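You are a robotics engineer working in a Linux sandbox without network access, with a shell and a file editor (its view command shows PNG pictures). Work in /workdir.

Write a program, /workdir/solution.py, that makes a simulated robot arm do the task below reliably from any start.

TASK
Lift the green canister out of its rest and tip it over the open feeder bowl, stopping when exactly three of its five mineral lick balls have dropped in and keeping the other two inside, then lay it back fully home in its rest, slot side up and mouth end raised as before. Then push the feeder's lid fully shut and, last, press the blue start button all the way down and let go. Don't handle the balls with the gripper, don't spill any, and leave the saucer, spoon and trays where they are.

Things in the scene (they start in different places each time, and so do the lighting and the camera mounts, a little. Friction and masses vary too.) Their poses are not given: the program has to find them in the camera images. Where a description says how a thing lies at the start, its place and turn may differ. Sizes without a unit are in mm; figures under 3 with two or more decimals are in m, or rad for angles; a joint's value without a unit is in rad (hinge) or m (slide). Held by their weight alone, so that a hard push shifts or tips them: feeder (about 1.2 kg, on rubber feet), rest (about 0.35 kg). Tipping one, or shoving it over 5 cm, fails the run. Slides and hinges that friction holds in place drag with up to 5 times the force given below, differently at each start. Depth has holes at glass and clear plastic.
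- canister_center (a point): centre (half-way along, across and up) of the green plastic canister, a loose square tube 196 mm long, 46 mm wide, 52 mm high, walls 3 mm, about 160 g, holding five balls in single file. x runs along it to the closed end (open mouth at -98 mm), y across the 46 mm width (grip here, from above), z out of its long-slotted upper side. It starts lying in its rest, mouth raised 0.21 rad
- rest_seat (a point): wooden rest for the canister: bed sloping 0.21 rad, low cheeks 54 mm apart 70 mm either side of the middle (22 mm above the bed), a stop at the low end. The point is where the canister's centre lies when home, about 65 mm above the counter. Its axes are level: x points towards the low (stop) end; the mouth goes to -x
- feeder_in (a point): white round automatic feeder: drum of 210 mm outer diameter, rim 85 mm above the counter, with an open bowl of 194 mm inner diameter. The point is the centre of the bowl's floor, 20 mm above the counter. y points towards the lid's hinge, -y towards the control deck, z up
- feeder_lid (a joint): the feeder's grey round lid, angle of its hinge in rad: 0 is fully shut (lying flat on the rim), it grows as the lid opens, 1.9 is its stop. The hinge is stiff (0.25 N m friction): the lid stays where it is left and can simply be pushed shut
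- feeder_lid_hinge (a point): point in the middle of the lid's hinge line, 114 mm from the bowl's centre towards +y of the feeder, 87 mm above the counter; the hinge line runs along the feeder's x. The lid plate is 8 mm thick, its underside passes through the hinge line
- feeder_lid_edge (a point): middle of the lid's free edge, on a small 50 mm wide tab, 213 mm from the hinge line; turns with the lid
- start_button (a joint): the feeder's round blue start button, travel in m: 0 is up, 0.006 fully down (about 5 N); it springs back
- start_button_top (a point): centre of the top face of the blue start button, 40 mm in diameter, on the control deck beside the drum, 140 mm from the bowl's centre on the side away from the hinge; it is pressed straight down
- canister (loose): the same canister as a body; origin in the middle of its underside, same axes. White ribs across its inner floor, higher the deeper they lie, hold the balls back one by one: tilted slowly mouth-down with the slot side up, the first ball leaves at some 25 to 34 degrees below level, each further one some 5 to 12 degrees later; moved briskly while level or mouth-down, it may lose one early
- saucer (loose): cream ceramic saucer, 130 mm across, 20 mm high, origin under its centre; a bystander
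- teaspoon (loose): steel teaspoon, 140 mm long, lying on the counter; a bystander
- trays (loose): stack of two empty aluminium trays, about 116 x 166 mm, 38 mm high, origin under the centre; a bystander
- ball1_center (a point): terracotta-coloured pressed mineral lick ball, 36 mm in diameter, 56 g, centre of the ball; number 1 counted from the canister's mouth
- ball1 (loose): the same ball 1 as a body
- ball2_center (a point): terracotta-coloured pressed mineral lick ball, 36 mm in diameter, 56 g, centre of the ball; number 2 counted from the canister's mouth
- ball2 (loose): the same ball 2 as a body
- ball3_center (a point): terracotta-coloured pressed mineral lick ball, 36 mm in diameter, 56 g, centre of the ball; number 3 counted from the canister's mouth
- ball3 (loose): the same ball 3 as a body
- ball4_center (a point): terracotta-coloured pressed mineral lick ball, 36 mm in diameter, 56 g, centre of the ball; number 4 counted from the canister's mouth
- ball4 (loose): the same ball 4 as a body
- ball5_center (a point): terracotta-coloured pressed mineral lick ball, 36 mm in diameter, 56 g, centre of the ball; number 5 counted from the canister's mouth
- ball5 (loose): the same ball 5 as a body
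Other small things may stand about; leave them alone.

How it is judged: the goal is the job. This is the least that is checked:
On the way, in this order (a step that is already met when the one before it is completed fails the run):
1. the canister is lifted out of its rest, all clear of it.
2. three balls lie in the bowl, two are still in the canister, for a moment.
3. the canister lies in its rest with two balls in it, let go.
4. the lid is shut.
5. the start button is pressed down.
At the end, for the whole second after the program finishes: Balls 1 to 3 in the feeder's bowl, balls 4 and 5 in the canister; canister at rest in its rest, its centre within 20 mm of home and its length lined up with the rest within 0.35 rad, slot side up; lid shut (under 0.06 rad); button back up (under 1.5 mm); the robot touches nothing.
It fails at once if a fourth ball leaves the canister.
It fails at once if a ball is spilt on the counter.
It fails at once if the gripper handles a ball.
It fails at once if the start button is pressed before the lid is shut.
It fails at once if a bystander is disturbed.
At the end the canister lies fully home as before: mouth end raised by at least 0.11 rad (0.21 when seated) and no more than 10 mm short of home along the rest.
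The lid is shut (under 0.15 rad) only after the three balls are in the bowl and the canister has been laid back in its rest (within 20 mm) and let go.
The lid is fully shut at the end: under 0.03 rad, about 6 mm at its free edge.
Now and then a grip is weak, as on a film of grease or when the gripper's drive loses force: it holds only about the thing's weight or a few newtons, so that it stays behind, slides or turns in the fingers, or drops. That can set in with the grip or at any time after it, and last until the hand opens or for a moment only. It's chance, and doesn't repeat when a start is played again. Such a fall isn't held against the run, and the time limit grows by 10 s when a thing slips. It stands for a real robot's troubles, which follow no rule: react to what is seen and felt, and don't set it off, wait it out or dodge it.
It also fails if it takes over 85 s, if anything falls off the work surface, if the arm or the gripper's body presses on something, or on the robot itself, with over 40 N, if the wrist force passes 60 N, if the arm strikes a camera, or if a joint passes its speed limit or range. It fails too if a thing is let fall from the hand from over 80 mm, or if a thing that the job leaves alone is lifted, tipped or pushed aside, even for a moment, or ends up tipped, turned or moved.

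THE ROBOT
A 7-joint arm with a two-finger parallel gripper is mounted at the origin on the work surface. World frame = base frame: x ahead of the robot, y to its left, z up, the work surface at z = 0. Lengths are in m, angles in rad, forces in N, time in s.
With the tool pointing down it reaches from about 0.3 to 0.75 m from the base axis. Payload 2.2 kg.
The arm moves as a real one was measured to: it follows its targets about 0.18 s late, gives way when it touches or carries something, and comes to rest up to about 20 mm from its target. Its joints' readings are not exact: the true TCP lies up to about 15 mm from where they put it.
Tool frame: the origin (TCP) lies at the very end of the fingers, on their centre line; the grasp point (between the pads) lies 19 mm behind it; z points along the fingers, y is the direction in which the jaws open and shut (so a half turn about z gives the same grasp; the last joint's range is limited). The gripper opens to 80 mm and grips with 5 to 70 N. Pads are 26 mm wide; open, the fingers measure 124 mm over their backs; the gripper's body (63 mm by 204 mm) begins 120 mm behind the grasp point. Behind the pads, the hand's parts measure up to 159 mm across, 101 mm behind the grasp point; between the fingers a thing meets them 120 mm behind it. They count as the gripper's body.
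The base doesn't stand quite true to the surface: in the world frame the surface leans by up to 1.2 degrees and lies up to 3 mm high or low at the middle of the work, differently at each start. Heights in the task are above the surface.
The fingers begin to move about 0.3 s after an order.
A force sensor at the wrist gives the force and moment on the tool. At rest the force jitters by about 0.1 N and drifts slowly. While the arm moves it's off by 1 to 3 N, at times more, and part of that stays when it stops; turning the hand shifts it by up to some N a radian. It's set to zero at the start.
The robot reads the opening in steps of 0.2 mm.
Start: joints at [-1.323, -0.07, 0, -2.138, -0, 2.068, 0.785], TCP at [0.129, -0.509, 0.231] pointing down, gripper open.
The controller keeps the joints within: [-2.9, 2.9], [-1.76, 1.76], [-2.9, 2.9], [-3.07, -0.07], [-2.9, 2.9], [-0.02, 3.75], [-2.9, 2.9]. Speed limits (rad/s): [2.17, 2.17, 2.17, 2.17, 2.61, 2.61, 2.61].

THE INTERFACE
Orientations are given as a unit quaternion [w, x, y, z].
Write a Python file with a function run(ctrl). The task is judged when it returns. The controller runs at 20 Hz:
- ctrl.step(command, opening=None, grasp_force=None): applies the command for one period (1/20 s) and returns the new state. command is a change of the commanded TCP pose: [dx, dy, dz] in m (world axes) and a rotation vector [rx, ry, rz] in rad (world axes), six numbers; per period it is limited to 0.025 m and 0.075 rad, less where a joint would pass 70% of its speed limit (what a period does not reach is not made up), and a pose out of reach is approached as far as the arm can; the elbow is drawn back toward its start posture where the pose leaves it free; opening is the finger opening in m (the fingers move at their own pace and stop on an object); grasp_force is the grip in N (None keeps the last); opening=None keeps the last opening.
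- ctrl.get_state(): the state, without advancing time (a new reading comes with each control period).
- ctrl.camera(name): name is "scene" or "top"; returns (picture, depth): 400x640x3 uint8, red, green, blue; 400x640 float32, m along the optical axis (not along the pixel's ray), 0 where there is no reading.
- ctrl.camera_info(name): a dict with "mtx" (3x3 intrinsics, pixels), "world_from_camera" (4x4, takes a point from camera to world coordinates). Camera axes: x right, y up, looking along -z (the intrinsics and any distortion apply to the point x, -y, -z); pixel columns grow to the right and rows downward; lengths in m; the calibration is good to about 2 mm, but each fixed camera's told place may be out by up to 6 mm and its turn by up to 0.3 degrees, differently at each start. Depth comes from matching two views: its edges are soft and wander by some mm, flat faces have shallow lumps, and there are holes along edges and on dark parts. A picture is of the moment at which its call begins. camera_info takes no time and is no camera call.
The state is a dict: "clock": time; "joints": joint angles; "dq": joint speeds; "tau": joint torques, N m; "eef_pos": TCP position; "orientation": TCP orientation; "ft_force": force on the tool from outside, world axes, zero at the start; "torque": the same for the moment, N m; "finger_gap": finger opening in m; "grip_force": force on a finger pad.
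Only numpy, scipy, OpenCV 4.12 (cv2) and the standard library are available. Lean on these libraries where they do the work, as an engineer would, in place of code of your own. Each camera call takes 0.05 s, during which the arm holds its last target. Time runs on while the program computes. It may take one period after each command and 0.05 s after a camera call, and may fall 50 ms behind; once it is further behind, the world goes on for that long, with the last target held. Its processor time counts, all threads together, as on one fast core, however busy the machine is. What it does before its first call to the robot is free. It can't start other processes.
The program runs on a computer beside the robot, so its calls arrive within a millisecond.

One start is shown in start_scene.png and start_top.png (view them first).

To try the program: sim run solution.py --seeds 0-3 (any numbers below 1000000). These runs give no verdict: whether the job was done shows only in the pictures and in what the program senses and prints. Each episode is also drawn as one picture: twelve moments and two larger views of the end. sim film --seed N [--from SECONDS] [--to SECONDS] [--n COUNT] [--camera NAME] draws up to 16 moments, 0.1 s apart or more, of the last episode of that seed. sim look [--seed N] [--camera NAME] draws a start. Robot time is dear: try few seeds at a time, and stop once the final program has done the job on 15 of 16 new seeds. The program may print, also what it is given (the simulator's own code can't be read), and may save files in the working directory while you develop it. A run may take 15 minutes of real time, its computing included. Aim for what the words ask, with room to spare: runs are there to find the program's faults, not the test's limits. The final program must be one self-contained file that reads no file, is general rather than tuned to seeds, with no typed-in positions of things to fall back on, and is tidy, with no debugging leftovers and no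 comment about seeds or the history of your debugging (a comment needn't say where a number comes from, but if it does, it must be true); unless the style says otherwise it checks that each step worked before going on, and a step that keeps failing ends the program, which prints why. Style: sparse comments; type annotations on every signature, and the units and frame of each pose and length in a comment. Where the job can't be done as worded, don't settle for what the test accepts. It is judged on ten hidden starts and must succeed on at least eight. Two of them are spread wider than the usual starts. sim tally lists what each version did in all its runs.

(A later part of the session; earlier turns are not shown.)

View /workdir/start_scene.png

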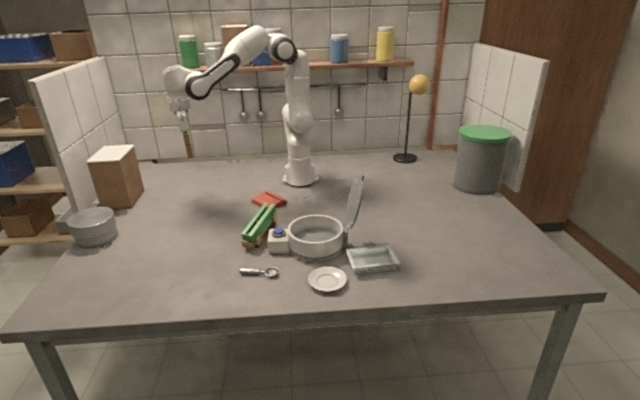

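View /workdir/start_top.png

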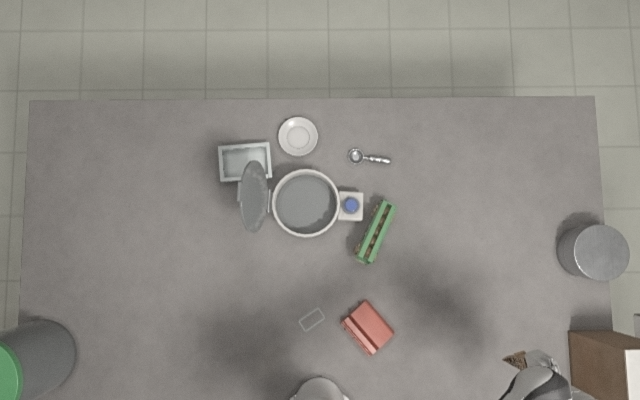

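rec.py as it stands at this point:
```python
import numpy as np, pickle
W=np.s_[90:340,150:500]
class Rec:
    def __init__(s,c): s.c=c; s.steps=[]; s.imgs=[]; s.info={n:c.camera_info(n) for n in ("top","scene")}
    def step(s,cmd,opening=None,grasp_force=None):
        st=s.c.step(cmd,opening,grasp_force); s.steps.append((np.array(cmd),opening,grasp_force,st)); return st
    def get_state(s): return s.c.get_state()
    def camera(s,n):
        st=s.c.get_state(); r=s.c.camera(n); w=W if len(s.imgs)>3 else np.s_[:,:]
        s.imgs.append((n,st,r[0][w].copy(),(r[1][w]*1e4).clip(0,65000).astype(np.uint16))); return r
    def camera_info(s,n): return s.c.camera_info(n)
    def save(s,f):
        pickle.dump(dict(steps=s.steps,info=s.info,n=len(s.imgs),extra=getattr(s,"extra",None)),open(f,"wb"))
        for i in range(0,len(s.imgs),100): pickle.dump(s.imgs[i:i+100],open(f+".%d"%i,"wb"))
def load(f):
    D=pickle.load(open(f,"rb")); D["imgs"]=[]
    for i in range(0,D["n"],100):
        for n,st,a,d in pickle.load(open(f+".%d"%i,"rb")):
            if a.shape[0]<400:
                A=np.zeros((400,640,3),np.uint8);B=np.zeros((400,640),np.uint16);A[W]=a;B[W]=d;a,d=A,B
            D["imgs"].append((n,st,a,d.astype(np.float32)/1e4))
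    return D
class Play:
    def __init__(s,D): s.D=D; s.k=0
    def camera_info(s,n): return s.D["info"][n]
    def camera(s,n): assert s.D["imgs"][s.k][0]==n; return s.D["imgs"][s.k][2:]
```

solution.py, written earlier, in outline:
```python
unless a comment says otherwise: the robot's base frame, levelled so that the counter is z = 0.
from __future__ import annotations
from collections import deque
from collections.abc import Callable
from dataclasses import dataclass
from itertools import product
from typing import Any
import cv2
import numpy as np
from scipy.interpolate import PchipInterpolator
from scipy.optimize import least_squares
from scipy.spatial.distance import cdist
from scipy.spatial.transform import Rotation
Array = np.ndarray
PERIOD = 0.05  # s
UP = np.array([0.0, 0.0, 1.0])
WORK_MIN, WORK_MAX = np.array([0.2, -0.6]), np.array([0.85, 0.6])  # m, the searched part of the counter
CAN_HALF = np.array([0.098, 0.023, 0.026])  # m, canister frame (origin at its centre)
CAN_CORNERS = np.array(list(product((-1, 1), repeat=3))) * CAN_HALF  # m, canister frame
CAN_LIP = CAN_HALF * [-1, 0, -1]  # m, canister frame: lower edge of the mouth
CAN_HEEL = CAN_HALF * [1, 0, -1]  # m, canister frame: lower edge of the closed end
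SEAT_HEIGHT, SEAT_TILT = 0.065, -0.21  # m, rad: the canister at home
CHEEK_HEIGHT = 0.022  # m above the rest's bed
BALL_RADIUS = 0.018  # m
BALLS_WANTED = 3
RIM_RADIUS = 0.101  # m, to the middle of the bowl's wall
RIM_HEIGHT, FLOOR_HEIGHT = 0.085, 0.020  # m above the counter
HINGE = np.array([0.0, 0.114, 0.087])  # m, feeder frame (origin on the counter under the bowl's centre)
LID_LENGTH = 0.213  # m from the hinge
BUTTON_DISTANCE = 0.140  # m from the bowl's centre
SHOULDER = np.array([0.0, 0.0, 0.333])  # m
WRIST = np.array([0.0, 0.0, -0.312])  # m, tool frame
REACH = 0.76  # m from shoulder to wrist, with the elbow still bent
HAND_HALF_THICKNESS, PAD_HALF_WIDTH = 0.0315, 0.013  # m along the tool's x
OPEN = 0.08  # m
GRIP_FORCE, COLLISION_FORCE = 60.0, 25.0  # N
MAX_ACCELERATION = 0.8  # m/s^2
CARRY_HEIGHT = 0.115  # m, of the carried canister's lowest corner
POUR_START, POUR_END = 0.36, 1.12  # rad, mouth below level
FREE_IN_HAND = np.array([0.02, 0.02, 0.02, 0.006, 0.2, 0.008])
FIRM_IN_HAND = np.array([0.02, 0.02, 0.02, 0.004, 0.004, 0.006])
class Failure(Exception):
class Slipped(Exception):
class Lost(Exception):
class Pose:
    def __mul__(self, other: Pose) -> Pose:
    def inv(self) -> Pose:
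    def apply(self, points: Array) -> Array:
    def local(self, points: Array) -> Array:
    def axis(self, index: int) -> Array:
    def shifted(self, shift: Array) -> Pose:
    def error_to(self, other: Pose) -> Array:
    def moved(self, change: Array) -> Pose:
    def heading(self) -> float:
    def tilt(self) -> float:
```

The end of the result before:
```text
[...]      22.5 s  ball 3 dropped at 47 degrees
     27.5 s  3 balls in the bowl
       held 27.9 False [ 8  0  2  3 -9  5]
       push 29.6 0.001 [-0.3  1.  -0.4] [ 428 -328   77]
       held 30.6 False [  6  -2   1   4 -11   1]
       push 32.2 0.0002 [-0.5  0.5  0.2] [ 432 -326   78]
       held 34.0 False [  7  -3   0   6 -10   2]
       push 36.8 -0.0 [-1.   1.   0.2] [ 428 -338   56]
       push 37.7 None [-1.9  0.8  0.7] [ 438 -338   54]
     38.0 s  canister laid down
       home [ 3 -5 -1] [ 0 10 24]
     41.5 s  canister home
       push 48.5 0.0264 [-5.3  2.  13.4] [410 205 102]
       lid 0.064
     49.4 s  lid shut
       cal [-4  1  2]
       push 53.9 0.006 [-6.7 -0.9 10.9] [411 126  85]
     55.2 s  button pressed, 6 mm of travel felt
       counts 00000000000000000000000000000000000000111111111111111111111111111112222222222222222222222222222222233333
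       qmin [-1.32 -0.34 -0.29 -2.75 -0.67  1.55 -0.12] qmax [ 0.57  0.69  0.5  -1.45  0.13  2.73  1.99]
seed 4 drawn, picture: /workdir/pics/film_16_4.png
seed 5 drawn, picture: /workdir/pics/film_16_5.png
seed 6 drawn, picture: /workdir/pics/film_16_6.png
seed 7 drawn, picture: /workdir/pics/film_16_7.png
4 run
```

```bash
cd /workdir; cat > v5.py <<'E'
from solution import *
from rec import *
import sys
D=load(f"data/r_{sys.argv[1]}.pkl"); c=Play(D); t0,t1=map(float,sys.argv[2:4])
c.k=0; top=Camera(c,"top"); c.k=1; sc=Camera(c,"scene"); c.k=2; fe,b=find_feeder(top.look(np.array([.525,0,0]),.6))
L=[x for x in D["imgs"] if x[0]=="scene" and t0<=x[1]["clock"]<=t1]; L=L[::max(1,-(-len(L)//40))]
u=sc.project(fe.pos+UP*.08).astype(int);h=32;T=[]; E=np.array(D["extra"])
for n,st,a,d in L:
    im=cv2.resize(a[u[1]-h:u[1]+h,u[0]-h:u[0]+h,::-1],(240,240),interpolation=cv2.INTER_CUBIC); cv2.putText(im,"%.1f n=%d"%(st["clock"],E[abs(E[:,0]-st["clock"]-.05).argmin(),1]),(2,14),0,.5,(0,255,255)); T.append(im)
T+=[T[0]*0]*(-len(T)%8)
cv2.imwrite("a.png",np.vstack([np.hstack(T[i:i+8]) for i in range(0,len(T),8)]))
E
python3 v5.py 528343 18.7 22.7
python3 - <<'E'
from rec import *
np.set_printoptions(precision=3,suppress=True,linewidth=200)
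for f,ts in (("488988",(26.7,29.4,33.8)),("455874",(29.6,32.2,36.8))):
    D=load(f"data/r_{f}.pkl")
    for t in ts:
        print()
        for cm,_,_,s in D["steps"]:
            if t-.45<s["clock"]<t+.25: print(round(s["clock"],2),(s["eef_pos"]*1000).round(1),s["ft_force"].round(1),s["torque"])
E
```

View /workdir/a.png

```text

26.3 [ 475.3 -161.4   87.9] [ 1.6  0.2 -2.7] [ 0.047 -1.301  0.02 ]
26.35 [ 474.9 -161.5   86.8] [ 1.   0.6 -3. ] [ 0.061 -1.282  0.012]
26.4 [ 474.3 -161.5   85.7] [ 0.6 -0.4 -3. ] [ 0.059 -1.282  0.012]
26.45 [ 473.7 -161.5   84.5] [ 0.8  0.1 -2.5] [ 0.068 -1.269  0.016]
26.5 [ 473.1 -161.5   83.4] [ 0.4 -0.  -2.4] [ 0.046 -1.267  0.027]
26.55 [ 472.5 -161.6   82.3] [ 1.4 -0.2 -2.4] [ 0.027 -1.269  0.017]
26.6 [ 472.  -161.5   81.2] [1.9 0.2 1.6] [ 0.191 -1.097 -0.024]
26.65 [ 471.9 -161.6   81.1] [1.1 0.2 1.6] [ 0.222 -0.893 -0.015]
26.7 [ 471.9 -161.6   81.1] [1.1 0.2 1.3] [ 0.182 -0.873 -0.003]
26.75 [ 472.  -161.6   81.1] [0.8 0.2 1.8] [ 0.195 -0.863  0.006]
26.8 [ 471.9 -161.6   81.1] [1.  0.3 1.9] [ 0.183 -0.875  0.004]
26.85 [ 472.1 -161.6   81.3] [ 1.4  0.3 -2.3] [ 0.038 -1.321  0.008]
26.9 [ 472.1 -161.6   81.4] [ 1.1  0.2 -2.3] [ 0.036 -1.288  0.016]

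29.0 [ 475.  -158.1   86.6] [ 1.5  0.3 -2.6] [ 0.051 -1.314  0.004]
29.05 [ 474.8 -158.1   86.2] [ 1.4  0.3 -2.2] [ 0.064 -1.312  0.003]
29.1 [ 474.5 -158.2   85.7] [ 1.7  0.6 -2.2] [ 0.07  -1.31  -0.007]
29.15 [ 474.2 -158.2   85.1] [ 1.5  0.8 -2.7] [ 0.029 -1.318  0.008]
29.2 [ 473.8 -158.3   84.4] [ 1.2  0.2 -2.4] [ 0.048 -1.316  0.017]
29.25 [ 473.4 -158.3   83.6] [ 0.8 -0.4 -3.3] [ 0.058 -1.325  0.035]
29.3 [ 473.  -158.3   82.8] [ 1.4 -1.3 -2.1] [ 0.042 -1.308  0.007]
29.35 [ 472.7 -158.3   82.1] [ 1.1 -0.2  2.1] [ 0.177 -0.969  0.025]
29.4 [ 472.7 -158.3   82.2] [0.5 0.2 1.7] [ 0.249 -0.679  0.033]
29.45 [ 472.7 -158.3   82.2] [0.6 0.3 1.7] [ 0.229 -0.73   0.036]
29.5 [ 472.7 -158.3   82.2] [0.4 0.3 1.6] [ 0.241 -0.748  0.001]
29.55 [ 473.  -158.4   82.3] [ 1.3 -0.3 -1.3] [ 0.109 -1.118  0.027]
29.6 [ 473.2 -158.4   82.4] [ 1.3 -0.1 -2.9] [ 0.043 -1.326  0.017]

33.35 [ 473.3 -168.6   68.4] [ 1.9  0.4 -2.1] [ 0.133 -1.267 -0.049]
33.4 [ 473.  -168.6   67.4] [ 1.7  0.3 -3.1] [ 0.13  -1.276 -0.033]
33.45 [ 472.8 -168.6   66.4] [ 1.8  0.1 -2.2] [ 0.128 -1.257 -0.06 ]
33.5 [ 472.5 -168.6   65.4] [ 0.7  0.5 -2.4] [ 0.136 -1.253 -0.066]
33.55 [ 472.2 -168.6   64.4] [ 1.4  0.8 -2.4] [ 0.135 -1.25  -0.061]
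33.6 [ 472.  -168.6   63.4] [ 0.9  0.3 -2.4] [ 0.151 -1.232 -0.075]
33.65 [ 471.7 -168.6   62.4] [ 1.5  0.6 -2.3] [ 0.147 -1.228 -0.086]
33.7 [ 471.4 -168.5   61.4] [ 1.9 -0.1 -1.3] [ 0.151 -1.251 -0.083]
33.75 [ 471.1 -168.5   60.3] [ 1.6  1.  -1.1] [ 0.15  -1.187 -0.1  ]
33.8 [ 471.  -168.6   60. ] [0.8 1.4 2.3] [ 0.275 -0.72  -0.184]
33.85 [ 471.  -168.6   60. ] [1.2 1.2 2.1] [ 0.243 -0.779 -0.144]
33.9 [ 471.  -168.6   60. ] [1.3 1.1 2.4] [ 0.233 -0.777 -0.145]
33.95 [ 471.  -168.5   60. ] [1.  0.6 2.4] [ 0.174 -0.748 -0.138]
34.0 [ 471.1 -168.5   60. ] [0.9 0.8 2.4] [ 0.16  -0.75  -0.124]

29.2 [ 437.6 -331.6   76.3] [-0.6  1.1 -3.1] [-0.061 -1.228 -0.02 ]
29.25 [ 437.1 -331.6   75.3] [-0.2 -0.  -3.1] [-0.086 -1.241 -0.017]
29.3 [ 436.6 -331.6   74.3] [-0.8  0.6 -2.7] [-0.064 -1.242 -0.011]
29.35 [ 436.1 -331.6   73.4] [-0.2  0.2 -2.6] [-0.095 -1.239 -0.011]
29.4 [ 435.7 -331.7   72.5] [ 0.2 -0.1 -2.6] [-0.088 -1.245 -0.01 ]
29.45 [ 435.4 -331.6   71.7] [-0.2  1.  -2.6] [-0.077 -1.228 -0.013]
29.5 [ 435.1 -331.6   70.9] [-0.   1.1  0.1] [ 0.047 -1.107 -0.035]
29.55 [ 435.1 -331.6   70.7] [-0.5  1.1  1.4] [ 0.182 -0.864 -0.051]
29.6 [ 435.1 -331.6   70.7] [-0.9  0.9  2.6] [ 0.207 -0.795 -0.056]
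29.65 [ 435.1 -331.7   70.7] [-1.1  0.6  1.5] [ 0.133 -0.894 -0.03 ]
29.7 [ 435.2 -331.7   70.9] [-0.8  0.7 -2. ] [-0.022 -1.145 -0.015]
29.75 [ 435.2 -331.7   70.9] [-0.8  0.6 -1.8] [-0.032 -1.161 -0.025]
29.8 [ 435.2 -331.7   71. ] [-0.9  0.5 -2.8] [-0.049 -1.216 -0.01 ]

31.8 [ 441.1 -330.7   76.2] [-0.6  0.7 -2.9] [-0.065 -1.25  -0.029]
31.85 [ 440.8 -330.6   75.5] [-0.8  0.5 -3.1] [-0.073 -1.236 -0.024]
31.9 [ 440.4 -330.5   74.7] [-0.5  0.4 -3.3] [-0.08  -1.257 -0.021]
31.95 [ 440.1 -330.4   74. ] [-0.5  0.7 -2.8] [-0.086 -1.275 -0.02 ]
32.0 [ 439.7 -330.2   73.2] [-0.9  0.4 -3. ] [-0.071 -1.253 -0.008]
32.05 [ 439.3 -330.1   72.4] [-0.7  0.6 -2.4] [-0.064 -1.277 -0.011]
32.1 [ 439.  -330.    71.6] [-0.5  0.4 -1.3] [-0.072 -1.276 -0.043]
32.15 [ 438.9 -330.    71.3] [-0.4  0.6  0.9] [ 0.091 -1.089 -0.057]
32.2 [ 438.9 -330.    71.3] [-0.6  0.5  0.9] [ 0.129 -0.951 -0.035]
32.25 [ 438.9 -330.    71.3] [-0.7  0.9  0.9] [ 0.164 -0.908 -0.021]
32.3 [ 438.9 -330.    71.3] [-1.   1.1  0.7] [ 0.179 -0.924 -0.025]
32.35 [ 439.1 -330.1   71.4] [-1.   0.6 -1.5] [ 0.003 -1.133 -0.033]
32.4 [ 439.3 -330.2   71.6] [-0.6  0.2 -2.9] [-0.072 -1.28  -0.022]

36.35 [ 436.5 -341.    56. ] [-0.8  0.6 -3.3] [-0.071 -1.242 -0.011]
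36.4 [ 436.3 -341.    54.9] [-0.6  0.8 -3. ] [-0.07  -1.244 -0.019]
36.45 [ 436.1 -341.    53.9] [-0.7  0.1 -2.4] [-0.061 -1.236 -0.003]
36.5 [ 436.  -341.    52.9] [-0.6  0.2 -2.5] [-0.052 -1.245 -0.017]
36.55 [ 435.8 -341.    51.9] [-0.2  0.3 -2.7] [-0.064 -1.246 -0.012]
36.6 [ 435.6 -341.    50.8] [-1.1 -0.1 -2.9] [-0.067 -1.238 -0.027]
36.65 [ 435.3 -341.    49.8] [-1.1  0.  -1.6] [-0.052 -1.123 -0.058]
36.7 [ 435.2 -341.    49.6] [-1.2  1.6  1.1] [ 0.215 -0.805 -0.087]
36.75 [ 435.2 -341.    49.6] [-0.8  1.3  1.1] [ 0.129 -0.927 -0.078]
36.8 [ 435.2 -341.    49.6] [-0.9  1.2  1.5] [ 0.125 -0.883 -0.071]
36.85 [ 435.2 -341.    49.5] [-1.3  1.3  1.7] [ 0.139 -0.787 -0.083]
36.9 [ 435.2 -341.    49.5] [-1.1  1.5  1.8] [ 0.131 -0.787 -0.069]
36.95 [ 435.2 -341.    49.5] [-1.2  1.3  1.5] [ 0.096 -0.778 -0.065]
37.0 [ 435.2 -341.    49.5] [-1.2  1.1  1.8] [ 0.055 -0.75  -0.042]
```

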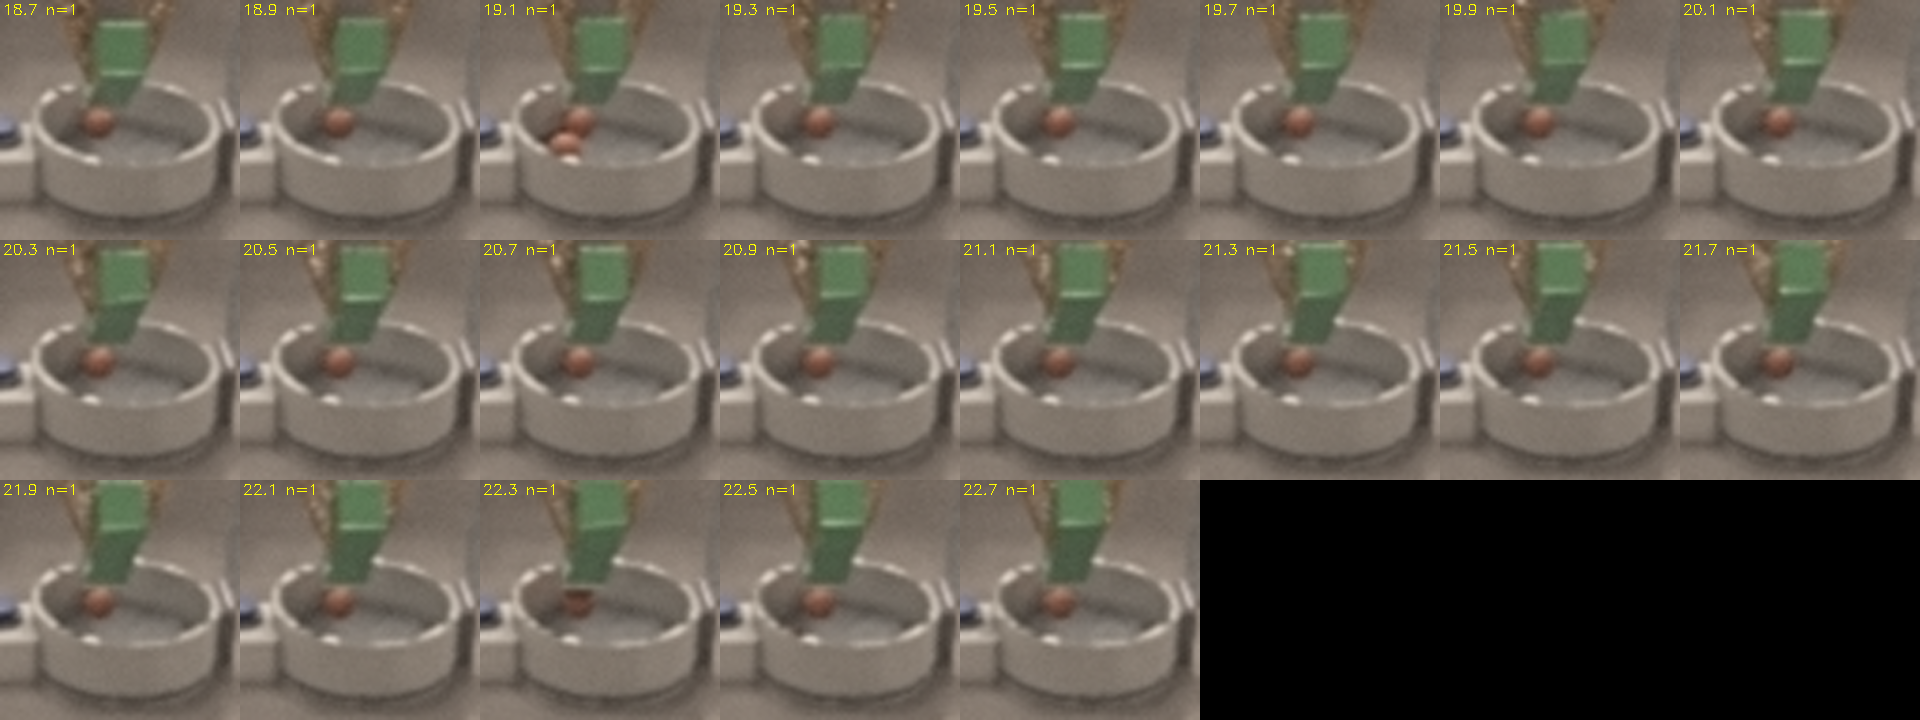

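```bash
cd /workdir; cat > t4.py <<'E'
from solution import *
from rec import *
import sys
np.set_printoptions(precision=3,suppress=True,linewidth=200)
for f in sys.argv[1:]:
    D=load(f"data/r_{f}.pkl"); c=Play(D)
    c.k=0; top=Camera(c,"top"); c.k=1; sc=Camera(c,"scene"); c.k=2; v=top.look(np.array([.525,0,0]),.6); fe,b=find_feeder(v); can=find_canister(v); seat=seat_at(can.pos,can.heading)
    c.k=3; s,_=fit_canister([sc.look(seat.pos,.16)],seat,np.array([0.02, 0.02, 0.001, 0.004, 0.004, 0.004])); sc.pose=sc.pose.shifted((seat.pos-s.pos)*[1,1,0])
    g=[s[3] for s in D["steps"] if s[3]["grip_force"]>50]; yaw=lambda s: Pose(0,Rotation.from_quat(s["orientation"],scalar_first=True)).heading
    print(f,"grasp",g[2]["eef_pos"]*1000,round(yaw(g[2]),3),g[2]["joints"],"release",g[-3]["eef_pos"]*1000,round(yaw(g[-3]),3),g[-3]["joints"])
    E=np.array(D["extra"]); prev=None; out=[]
    for c.k,x in enumerate(D["imgs"]):
        if x[0]=="scene" and E[0,0]-.1<x[1]["clock"]<E[-4,0]:
            view=sc.look(fe.pos+.12*UP,.2); ev=np.ones(view.depth.shape,bool)
            op=sc.onto_level(view.pixels(ev),RIM_HEIGHT)-fe.pos
            vis=(norm(op[:,:2])<RIM_RADIUS-.004).reshape(ev.shape)&~grown(view.points[...,2]>.1,2)
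            r=np.where(vis,view.colour[...,0]-view.colour[...,1],np.nan)
            if prev is not None: out.append("%d/%d"%((abs(r-prev)>.015).sum(),(abs(r-prev)>.025).sum()))
            prev=r
    print(" ".join(o if o!="0/0" else "." for o in out))
E
python3 t4.py 488988 482218 528343 455874
```

```text
488988 grasp [ 481.722 -161.862   56.68 ] 0.041 [-0.272  0.543  0.04  -1.747 -0.174  1.786  0.588] release [ 484.952 -167.969   56.872] 0.073 [-0.177  0.548 -0.072 -1.74  -0.135  1.796  0.524]
. . . . . . . . . . . . . . . . . . . . . . . . . . . . . . . . . . . 78/61 48/31 71/47 60/23 36/3 24/2 6/1 1/0 1/0 1/0 2/0 . . . . . . . . . . . . 1/0 . . . . . 23/12 68/46 161/100 162/105 85/40 48/12 17/0 . 2/0 2/0 1/0 . . 1/1 1/1 . . 2/0 . 1/0 1/0 . 1/0 1/0 4/0 2/0 . . 1/0 2/0 2/0 2/0 2/0 . 41/30 125/84 135/89
482218 grasp [ 479.922 -156.874   47.702] -0.491 [-0.452  0.566  0.114 -1.735  0.009  1.788  0.931] release [ 482.648 -155.643   48.324] -0.452 [-0.345  0.561 -0.005 -1.735  0.069  1.792  0.859]
. . . . . . . . . . . . . . . . . . . . . . . . . . . . . . . . 1/0 92/69 62/35 170/105 130/94 103/70 81/45 66/26 31/11 10/4 5/1 4/1 3/0 5/1 2/1 2/1 3/0 4/0 2/1 3/1 3/1 3/0 5/2 3/1 7/3 3/1 2/1 5/3 5/0 5/2 65/17 57/26 134/96 93/56 23/1 2/0 1/0 5/0 4/0 5/0 8/1 3/1 4/1 5/1 4/1 5/1 5/2 7/0 6/1 6/1 6/1 8/1 7/1 3/0 1/0 5/1 6/0 2/0 6/0 1/0 6/0 3/0 7/2 79/51 115/59
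528343 grasp [ 516.541 -354.452   56.503] -0.089 [-0.492  0.929 -0.    -1.08  -0.218  1.531  0.421] release [ 529.502 -351.823   94.088] -0.02 [-0.378  0.984 -0.194 -0.905 -0.075  1.399  0.288]
. . . . . . . . . . . . . . . . . . . . . . . . . . . . . . . . . . . 130/92 88/55 42/19 . . . . . . . . . . . . . . . . . . . . . . . . . . . 116/70 69/41 81/53 43/26 . . . . . . . . . . . . . . . . . . . . . . . . 1/0 . . . . 7/0 119/83 125/74 4/0 . . . . . . . . . . . . . . . . . . . . . . . . . . . . . . . . . 110/57
455874 grasp [ 447.366 -336.278   46.279] 0.016 [-0.498  0.636 -0.026 -1.62  -0.237  1.816  0.357] release [ 449.809 -342.031   46.568] 0.043 [-0.438  0.648 -0.107 -1.603 -0.19   1.821  0.296]
. . . . . . . . . . . . . . . . . . . . . . . . . . . . . . . . . . . 45/35 70/50 74/46 80/39 62/20 45/13 . 1/0 . . . . . . . . . . . . . . 1/0 . . . . . . 12/6 104/76 105/49 49/6 12/1 . . . . . . . . . . . 1/0 . . . . 1/0 . . . . . . . . . . . 66/49 141/91
```

```bash
cd /workdir; cat > t5.py <<'E'
from solution import *
import solution as S
from rec import *
import sys,glob
np.set_printoptions(precision=1,suppress=True,linewidth=200)
T=[]
def lateral(view,tool,gap,zs):
    # colour centroid of the fingers, row by row, against the model's
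    loc=tool.local(view.camera.pose.apply(view.camera.rays[view.corner[1]:view.corner[1]+view.depth.shape[0],view.corner[0]:view.corner[0]+view.depth.shape[1]]))
    eye=tool.local(view.camera.pose.pos); ray=loc-eye; P=eye-ray*eye[0]/ray[...,:1]
    m=(P[...,2]>zs[0])&(P[...,2]<zs[1])&(abs(P[...,1])<.095)
    L=tool.local(view.points); fg=np.where(np.isnan(view.depth),.4,np.all((L>[-.05,-.14,-.26])&(L<[.05,.14,.025]),-1))
    br=np.clip((view.colour[...,0]-view.colour[...,2]-.02)/.05,0,1)*grown(fg>.5,2)
    return [1000*np.mean([np.average(P[...,1][m&(s*P[...,1]>0)],weights=w[m&(s*P[...,1]>0)]) for s in (-1,1)]) for w in (fg,br)]
for f in sorted(glob.glob("data/r_*.pkl")+glob.glob("data/ex2_*.pkl")):
    D=load(f); c=Play(D)
    c.k=0; top=Camera(c,"top"); c.k=1; sc=Camera(c,"scene"); c.k=2; v=top.look(np.array([.525,0,0]),.6); can=find_canister(v); seat=seat_at(can.pos,can.heading)
    c.k=3; s,_=fit_canister([sc.look(seat.pos,.16)],seat,np.array([0.02, 0.02, 0.001, 0.004, 0.004, 0.004])); sc.pose=sc.pose.shifted((seat.pos-s.pos)*[1,1,0])
    print(f,round(seat.heading,2)); last=0
    for c.k,(n,st,a,d) in enumerate(D["imgs"]):
        if n!="scene" or not 2<st["clock"]<8.5: continue
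        tool=top.levelling*Pose(st["eef_pos"],Rotation.from_quat(st["orientation"],scalar_first=True)); view=sc.look(tool.pos-.1*tool.axis(2),.2)
        s=hand_shift(view,tool,st["finger_gap"])
        if s is None: print("none"); continue
        o=[round(st["clock"],1),round(tool.tilt,2),(s@tool.rot.as_matrix())*1000]
        if st["grip_force"]>30:
            g=Pose(tool.pos+s-.016*tool.axis(2),seat.rot); p,_=fit_canister([sc.look(g.pos,.2)],g,np.array([.02,.02,.02,.05,.01,.03])); o+=["truth y",round(tool.local(p.pos)[1]*1000,1),g.error_to(p)[3:]*1000]
        else: o+=[np.array(lateral(view,tool.shifted(s),.08,z))+o[2][1] for z in ((-.11,-.07),(-.07,-.02))]
        print("   ",*o)
E
python3 t5.py
```

```text
data/ex2_482218.pkl -0.47
    3.1 -0.47 [-10.6   0.4  11.8] [ 2.4 -2.4] [7.  5.2]
    3.2 -0.47 [-9.7  0.2  9.3] [ 1.6 -4.3] [6.  4.2]
    5.2 -0.45 [-11.9   2.5  13.6] [ 3.5 -5.4] [9. 3.]
    6.0 -0.45 [-11.8  -1.4  15.4] truth y -8.9 [  4.4  -6.2 -20.2]
    7.7 -0.45 [-11.4  -1.5  11.1] truth y -9.4 [-34.4  18.8   7. ]
    7.8 -0.45 [-10.5  -3.1  11.1] truth y -9.3 [-23.5  14.9  -1.7]
data/ex2_488988.pkl 0.05
    3.3 -0.47 [-7.2 -6.5  4.7] [-2.7 -8.1] [-6.3 -8.1]
    3.4 -0.47 [-6.8 -6.2  8.6] [-5.2 -7.5] [-7.5 -8.9]
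    5.3 -0.45 [-8.2 -6.  16.3] [-3.8 -4. ] [-5.6 -5.1]
    6.2 -0.46 [-8.2 -6.5  6.6] truth y -8.5 [70.9 14.4  1.8]
    7.9 -0.45 [-7.8 -7.4 19.4] truth y -9.0 [59.7  1.4 -2.8]
    8.0 -0.45 [-9.  -5.3  8.6] truth y -9.0 [ 35.8   1.  -10. ]
data/r_455874.pkl 0.03
    2.9 -0.05 [-6.7 -3.   2.2] [-3.5 -2.8] [-3.2 -2.8]
    3.0 -0.05 [-7.  -4.   1.4] [-3.4 -2.7] [-3.  -2.3]
    7.5 -0.49 [-5.  -5.7 10.5] truth y -6.8 [ 49.3   3.7 -46.6]
data/r_482218.pkl -0.47
    2.5 -0.06 [-14.4   3.9   3.8] [4.1 1.1] [5.6 2.8]
    2.6 -0.06 [-15.    4.3   4.1] [4.1 1.5] [5.8 2.8]
    6.7 -0.49 [-11.1   0.2  20.3] truth y -9.3 [ 4.8 -3.6 -9.5]
data/r_488988.pkl 0.05
    3.0 -0.06 [-13.4  -5.4   6.7] [-5.5 -5.2] [-5.1 -6.3]
    3.0 -0.05 [-13.7  -5.4   6.8] [-5.5 -5.7] [-5.3 -6. ]
    7.7 -0.49 [-7.5 -5.  14.1] truth y -9.7 [24.1  4.8 10.6]
data/r_528343.pkl -0.06
    2.8 -0.05 [-9.4 -0.7  1.5] [ 0.2 -0.8] [ 0.6 -0.1]
    2.9 -0.05 [-9.7 -2.1  3.7] [ 0.2 -1.1] [-0.6 -0.4]
    7.5 -0.49 [-8.4 -0.4 13.9] truth y -4.3 [-4.5 -1.7 43. ]
```

```bash
cd /workdir; cat > t6.py <<'E'
from solution import *
from rec import *
import sys,glob
np.set_printoptions(precision=1,suppress=True,linewidth=200)
zs=np.arange(-.22,-.02,.01); print(zs*1000+5)
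for f in sorted(glob.glob("data/r_*.pkl")):
    D=load(f); c=Play(D)
    c.k=0; top=Camera(c,"top"); c.k=1; sc=Camera(c,"scene")
    for c.k,(n,st,a,d) in enumerate(D["imgs"]):
        if n!="scene" or not (2<st["clock"]<4 or st["finger_gap"]<.002): continue
        tool=top.levelling*Pose(st["eef_pos"],Rotation.from_quat(st["orientation"],scalar_first=True)); view=sc.look(tool.pos-.1*tool.axis(2),.2)
        s=hand_shift(view,tool,st["finger_gap"])
        if s is None: continue
        L=tool.shifted(s).local(view.points); m=grown((abs(L[...,0])<.07)&(abs(L[...,1])<.11),-1); L=L[m]; L=L[abs(L[:,1])<.08]
        print(np.array([np.median(np.r_[L[(L[:,2]>z)&(L[:,2]<z+.01),0],0])*1000 for z in zs]),round(tool.tilt,2))
E
python3 t6.py
```

```text
[-215. -205. -195. -185. -175. -165. -155. -145. -135. -125. -115. -105.  -95.  -85.  -75.  -65.  -55.  -45.  -35.  -25.]
[44.  38.9 32.9 30.6 31.3 31.9 31.6 29.9 26.4 21.7 25.3 26.2 26.3 25.4 25.6 24.  24.4 21.4 18.6 17.8] -0.05
[43.7 38.  34.1 30.8 31.4 31.9 31.7 31.  27.6 25.7 26.7 27.4 26.  25.7 25.3 25.2 25.2 25.1 24.3 15.1] -0.05
[52.6 43.7 40.  32.8 29.5 31.5 30.6 32.4 27.5 21.4 27.9 24.7 24.8 25.2 21.3 23.5 22.9 17.9 18.8 20.8] 0.15
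[47.7 45.6 39.1 33.  31.8 30.  31.2 30.2 28.2 18.9 15.  25.2 22.2 22.1 20.3 18.9 21.9 18.6 16.1 11.3] 0.15
[47.3 37.6 38.1 32.  32.6 30.9 31.4 29.7 24.   0.  22.2 19.7 22.5 18.  18.  16.8 13.7 14.7 10.9  0. ] 0.15
[50.5 39.2 36.7 32.5 30.3 31.7 32.4 31.7 28.2 22.5 25.  24.9 25.4 23.5 24.6 22.4 20.6 19.7 18.1 21.1] -0.06
[44.9 38.8 35.6 30.5 30.2 32.5 32.7 31.7 29.  23.7 25.2 27.2 26.  25.1 23.6 22.3 20.7 15.  19.  17.8] -0.06
[51.7 45.8 38.6 33.9 30.8 30.8 31.  30.8 27.6 19.4 21.5 21.7 21.7 20.3 20.6 21.  19.3 17.  17.  15.7] 0.26
[42.4 37.3 35.2 30.5 31.3 32.1 32.5 32.9 26.5 26.8 25.3 23.3 23.9 21.5 20.2 22.1 19.  20.6 17.4 18.5] 0.15
[47.  37.9 34.4 30.6 31.1 32.2 32.3 31.7 25.4 22.2 24.7 24.8 21.4 22.3 19.6 19.5 17.4 17.9 15.7 10.7] 0.15
[49.  39.1 38.  33.5 31.1 30.6 30.1 28.3 23.3 21.1 25.9 24.6 23.4 20.9 20.3 22.5 19.7 21.6 19.2 12.9] -0.06
[46.5 39.8 37.9 33.7 30.4 30.  30.  29.8 25.4 25.8 25.5 25.2 24.  24.  23.3 22.9 21.8 21.1 16.7  0. ] -0.05
[53.  47.5 39.1 35.  29.8 29.7 30.4 32.1 32.4 22.9  0.  28.2 27.  25.7 25.5 24.  22.  23.1 16.8 13.9] 0.15
[48.7 41.7 36.3 31.8 30.6 31.3 31.4 30.9 22.9 20.7 22.1 21.4 21.7 20.9 20.5 17.8 11.7 16.2 12.8 16.3] 0.15
[51.1 43.  37.  32.3 30.6 32.  31.2 30.5 24.7 21.3 22.8 21.8 18.3 20.2 19.1 18.  16.3 12.6 12.2  5.4] 0.15
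[46.1 38.5 35.4 30.9 29.9 32.8 32.8 32.7 22.6 21.7 23.2 24.1 23.3 23.1 23.3 21.1 20.4 18.1 18.5  0. ] -0.05
[45.7 38.4 35.1 30.3 31.  32.4 33.5 32.7 29.3 23.7 24.2 23.6 23.5 23.2 22.7 22.3 18.2 16.9 19.3 16.3] -0.05
```

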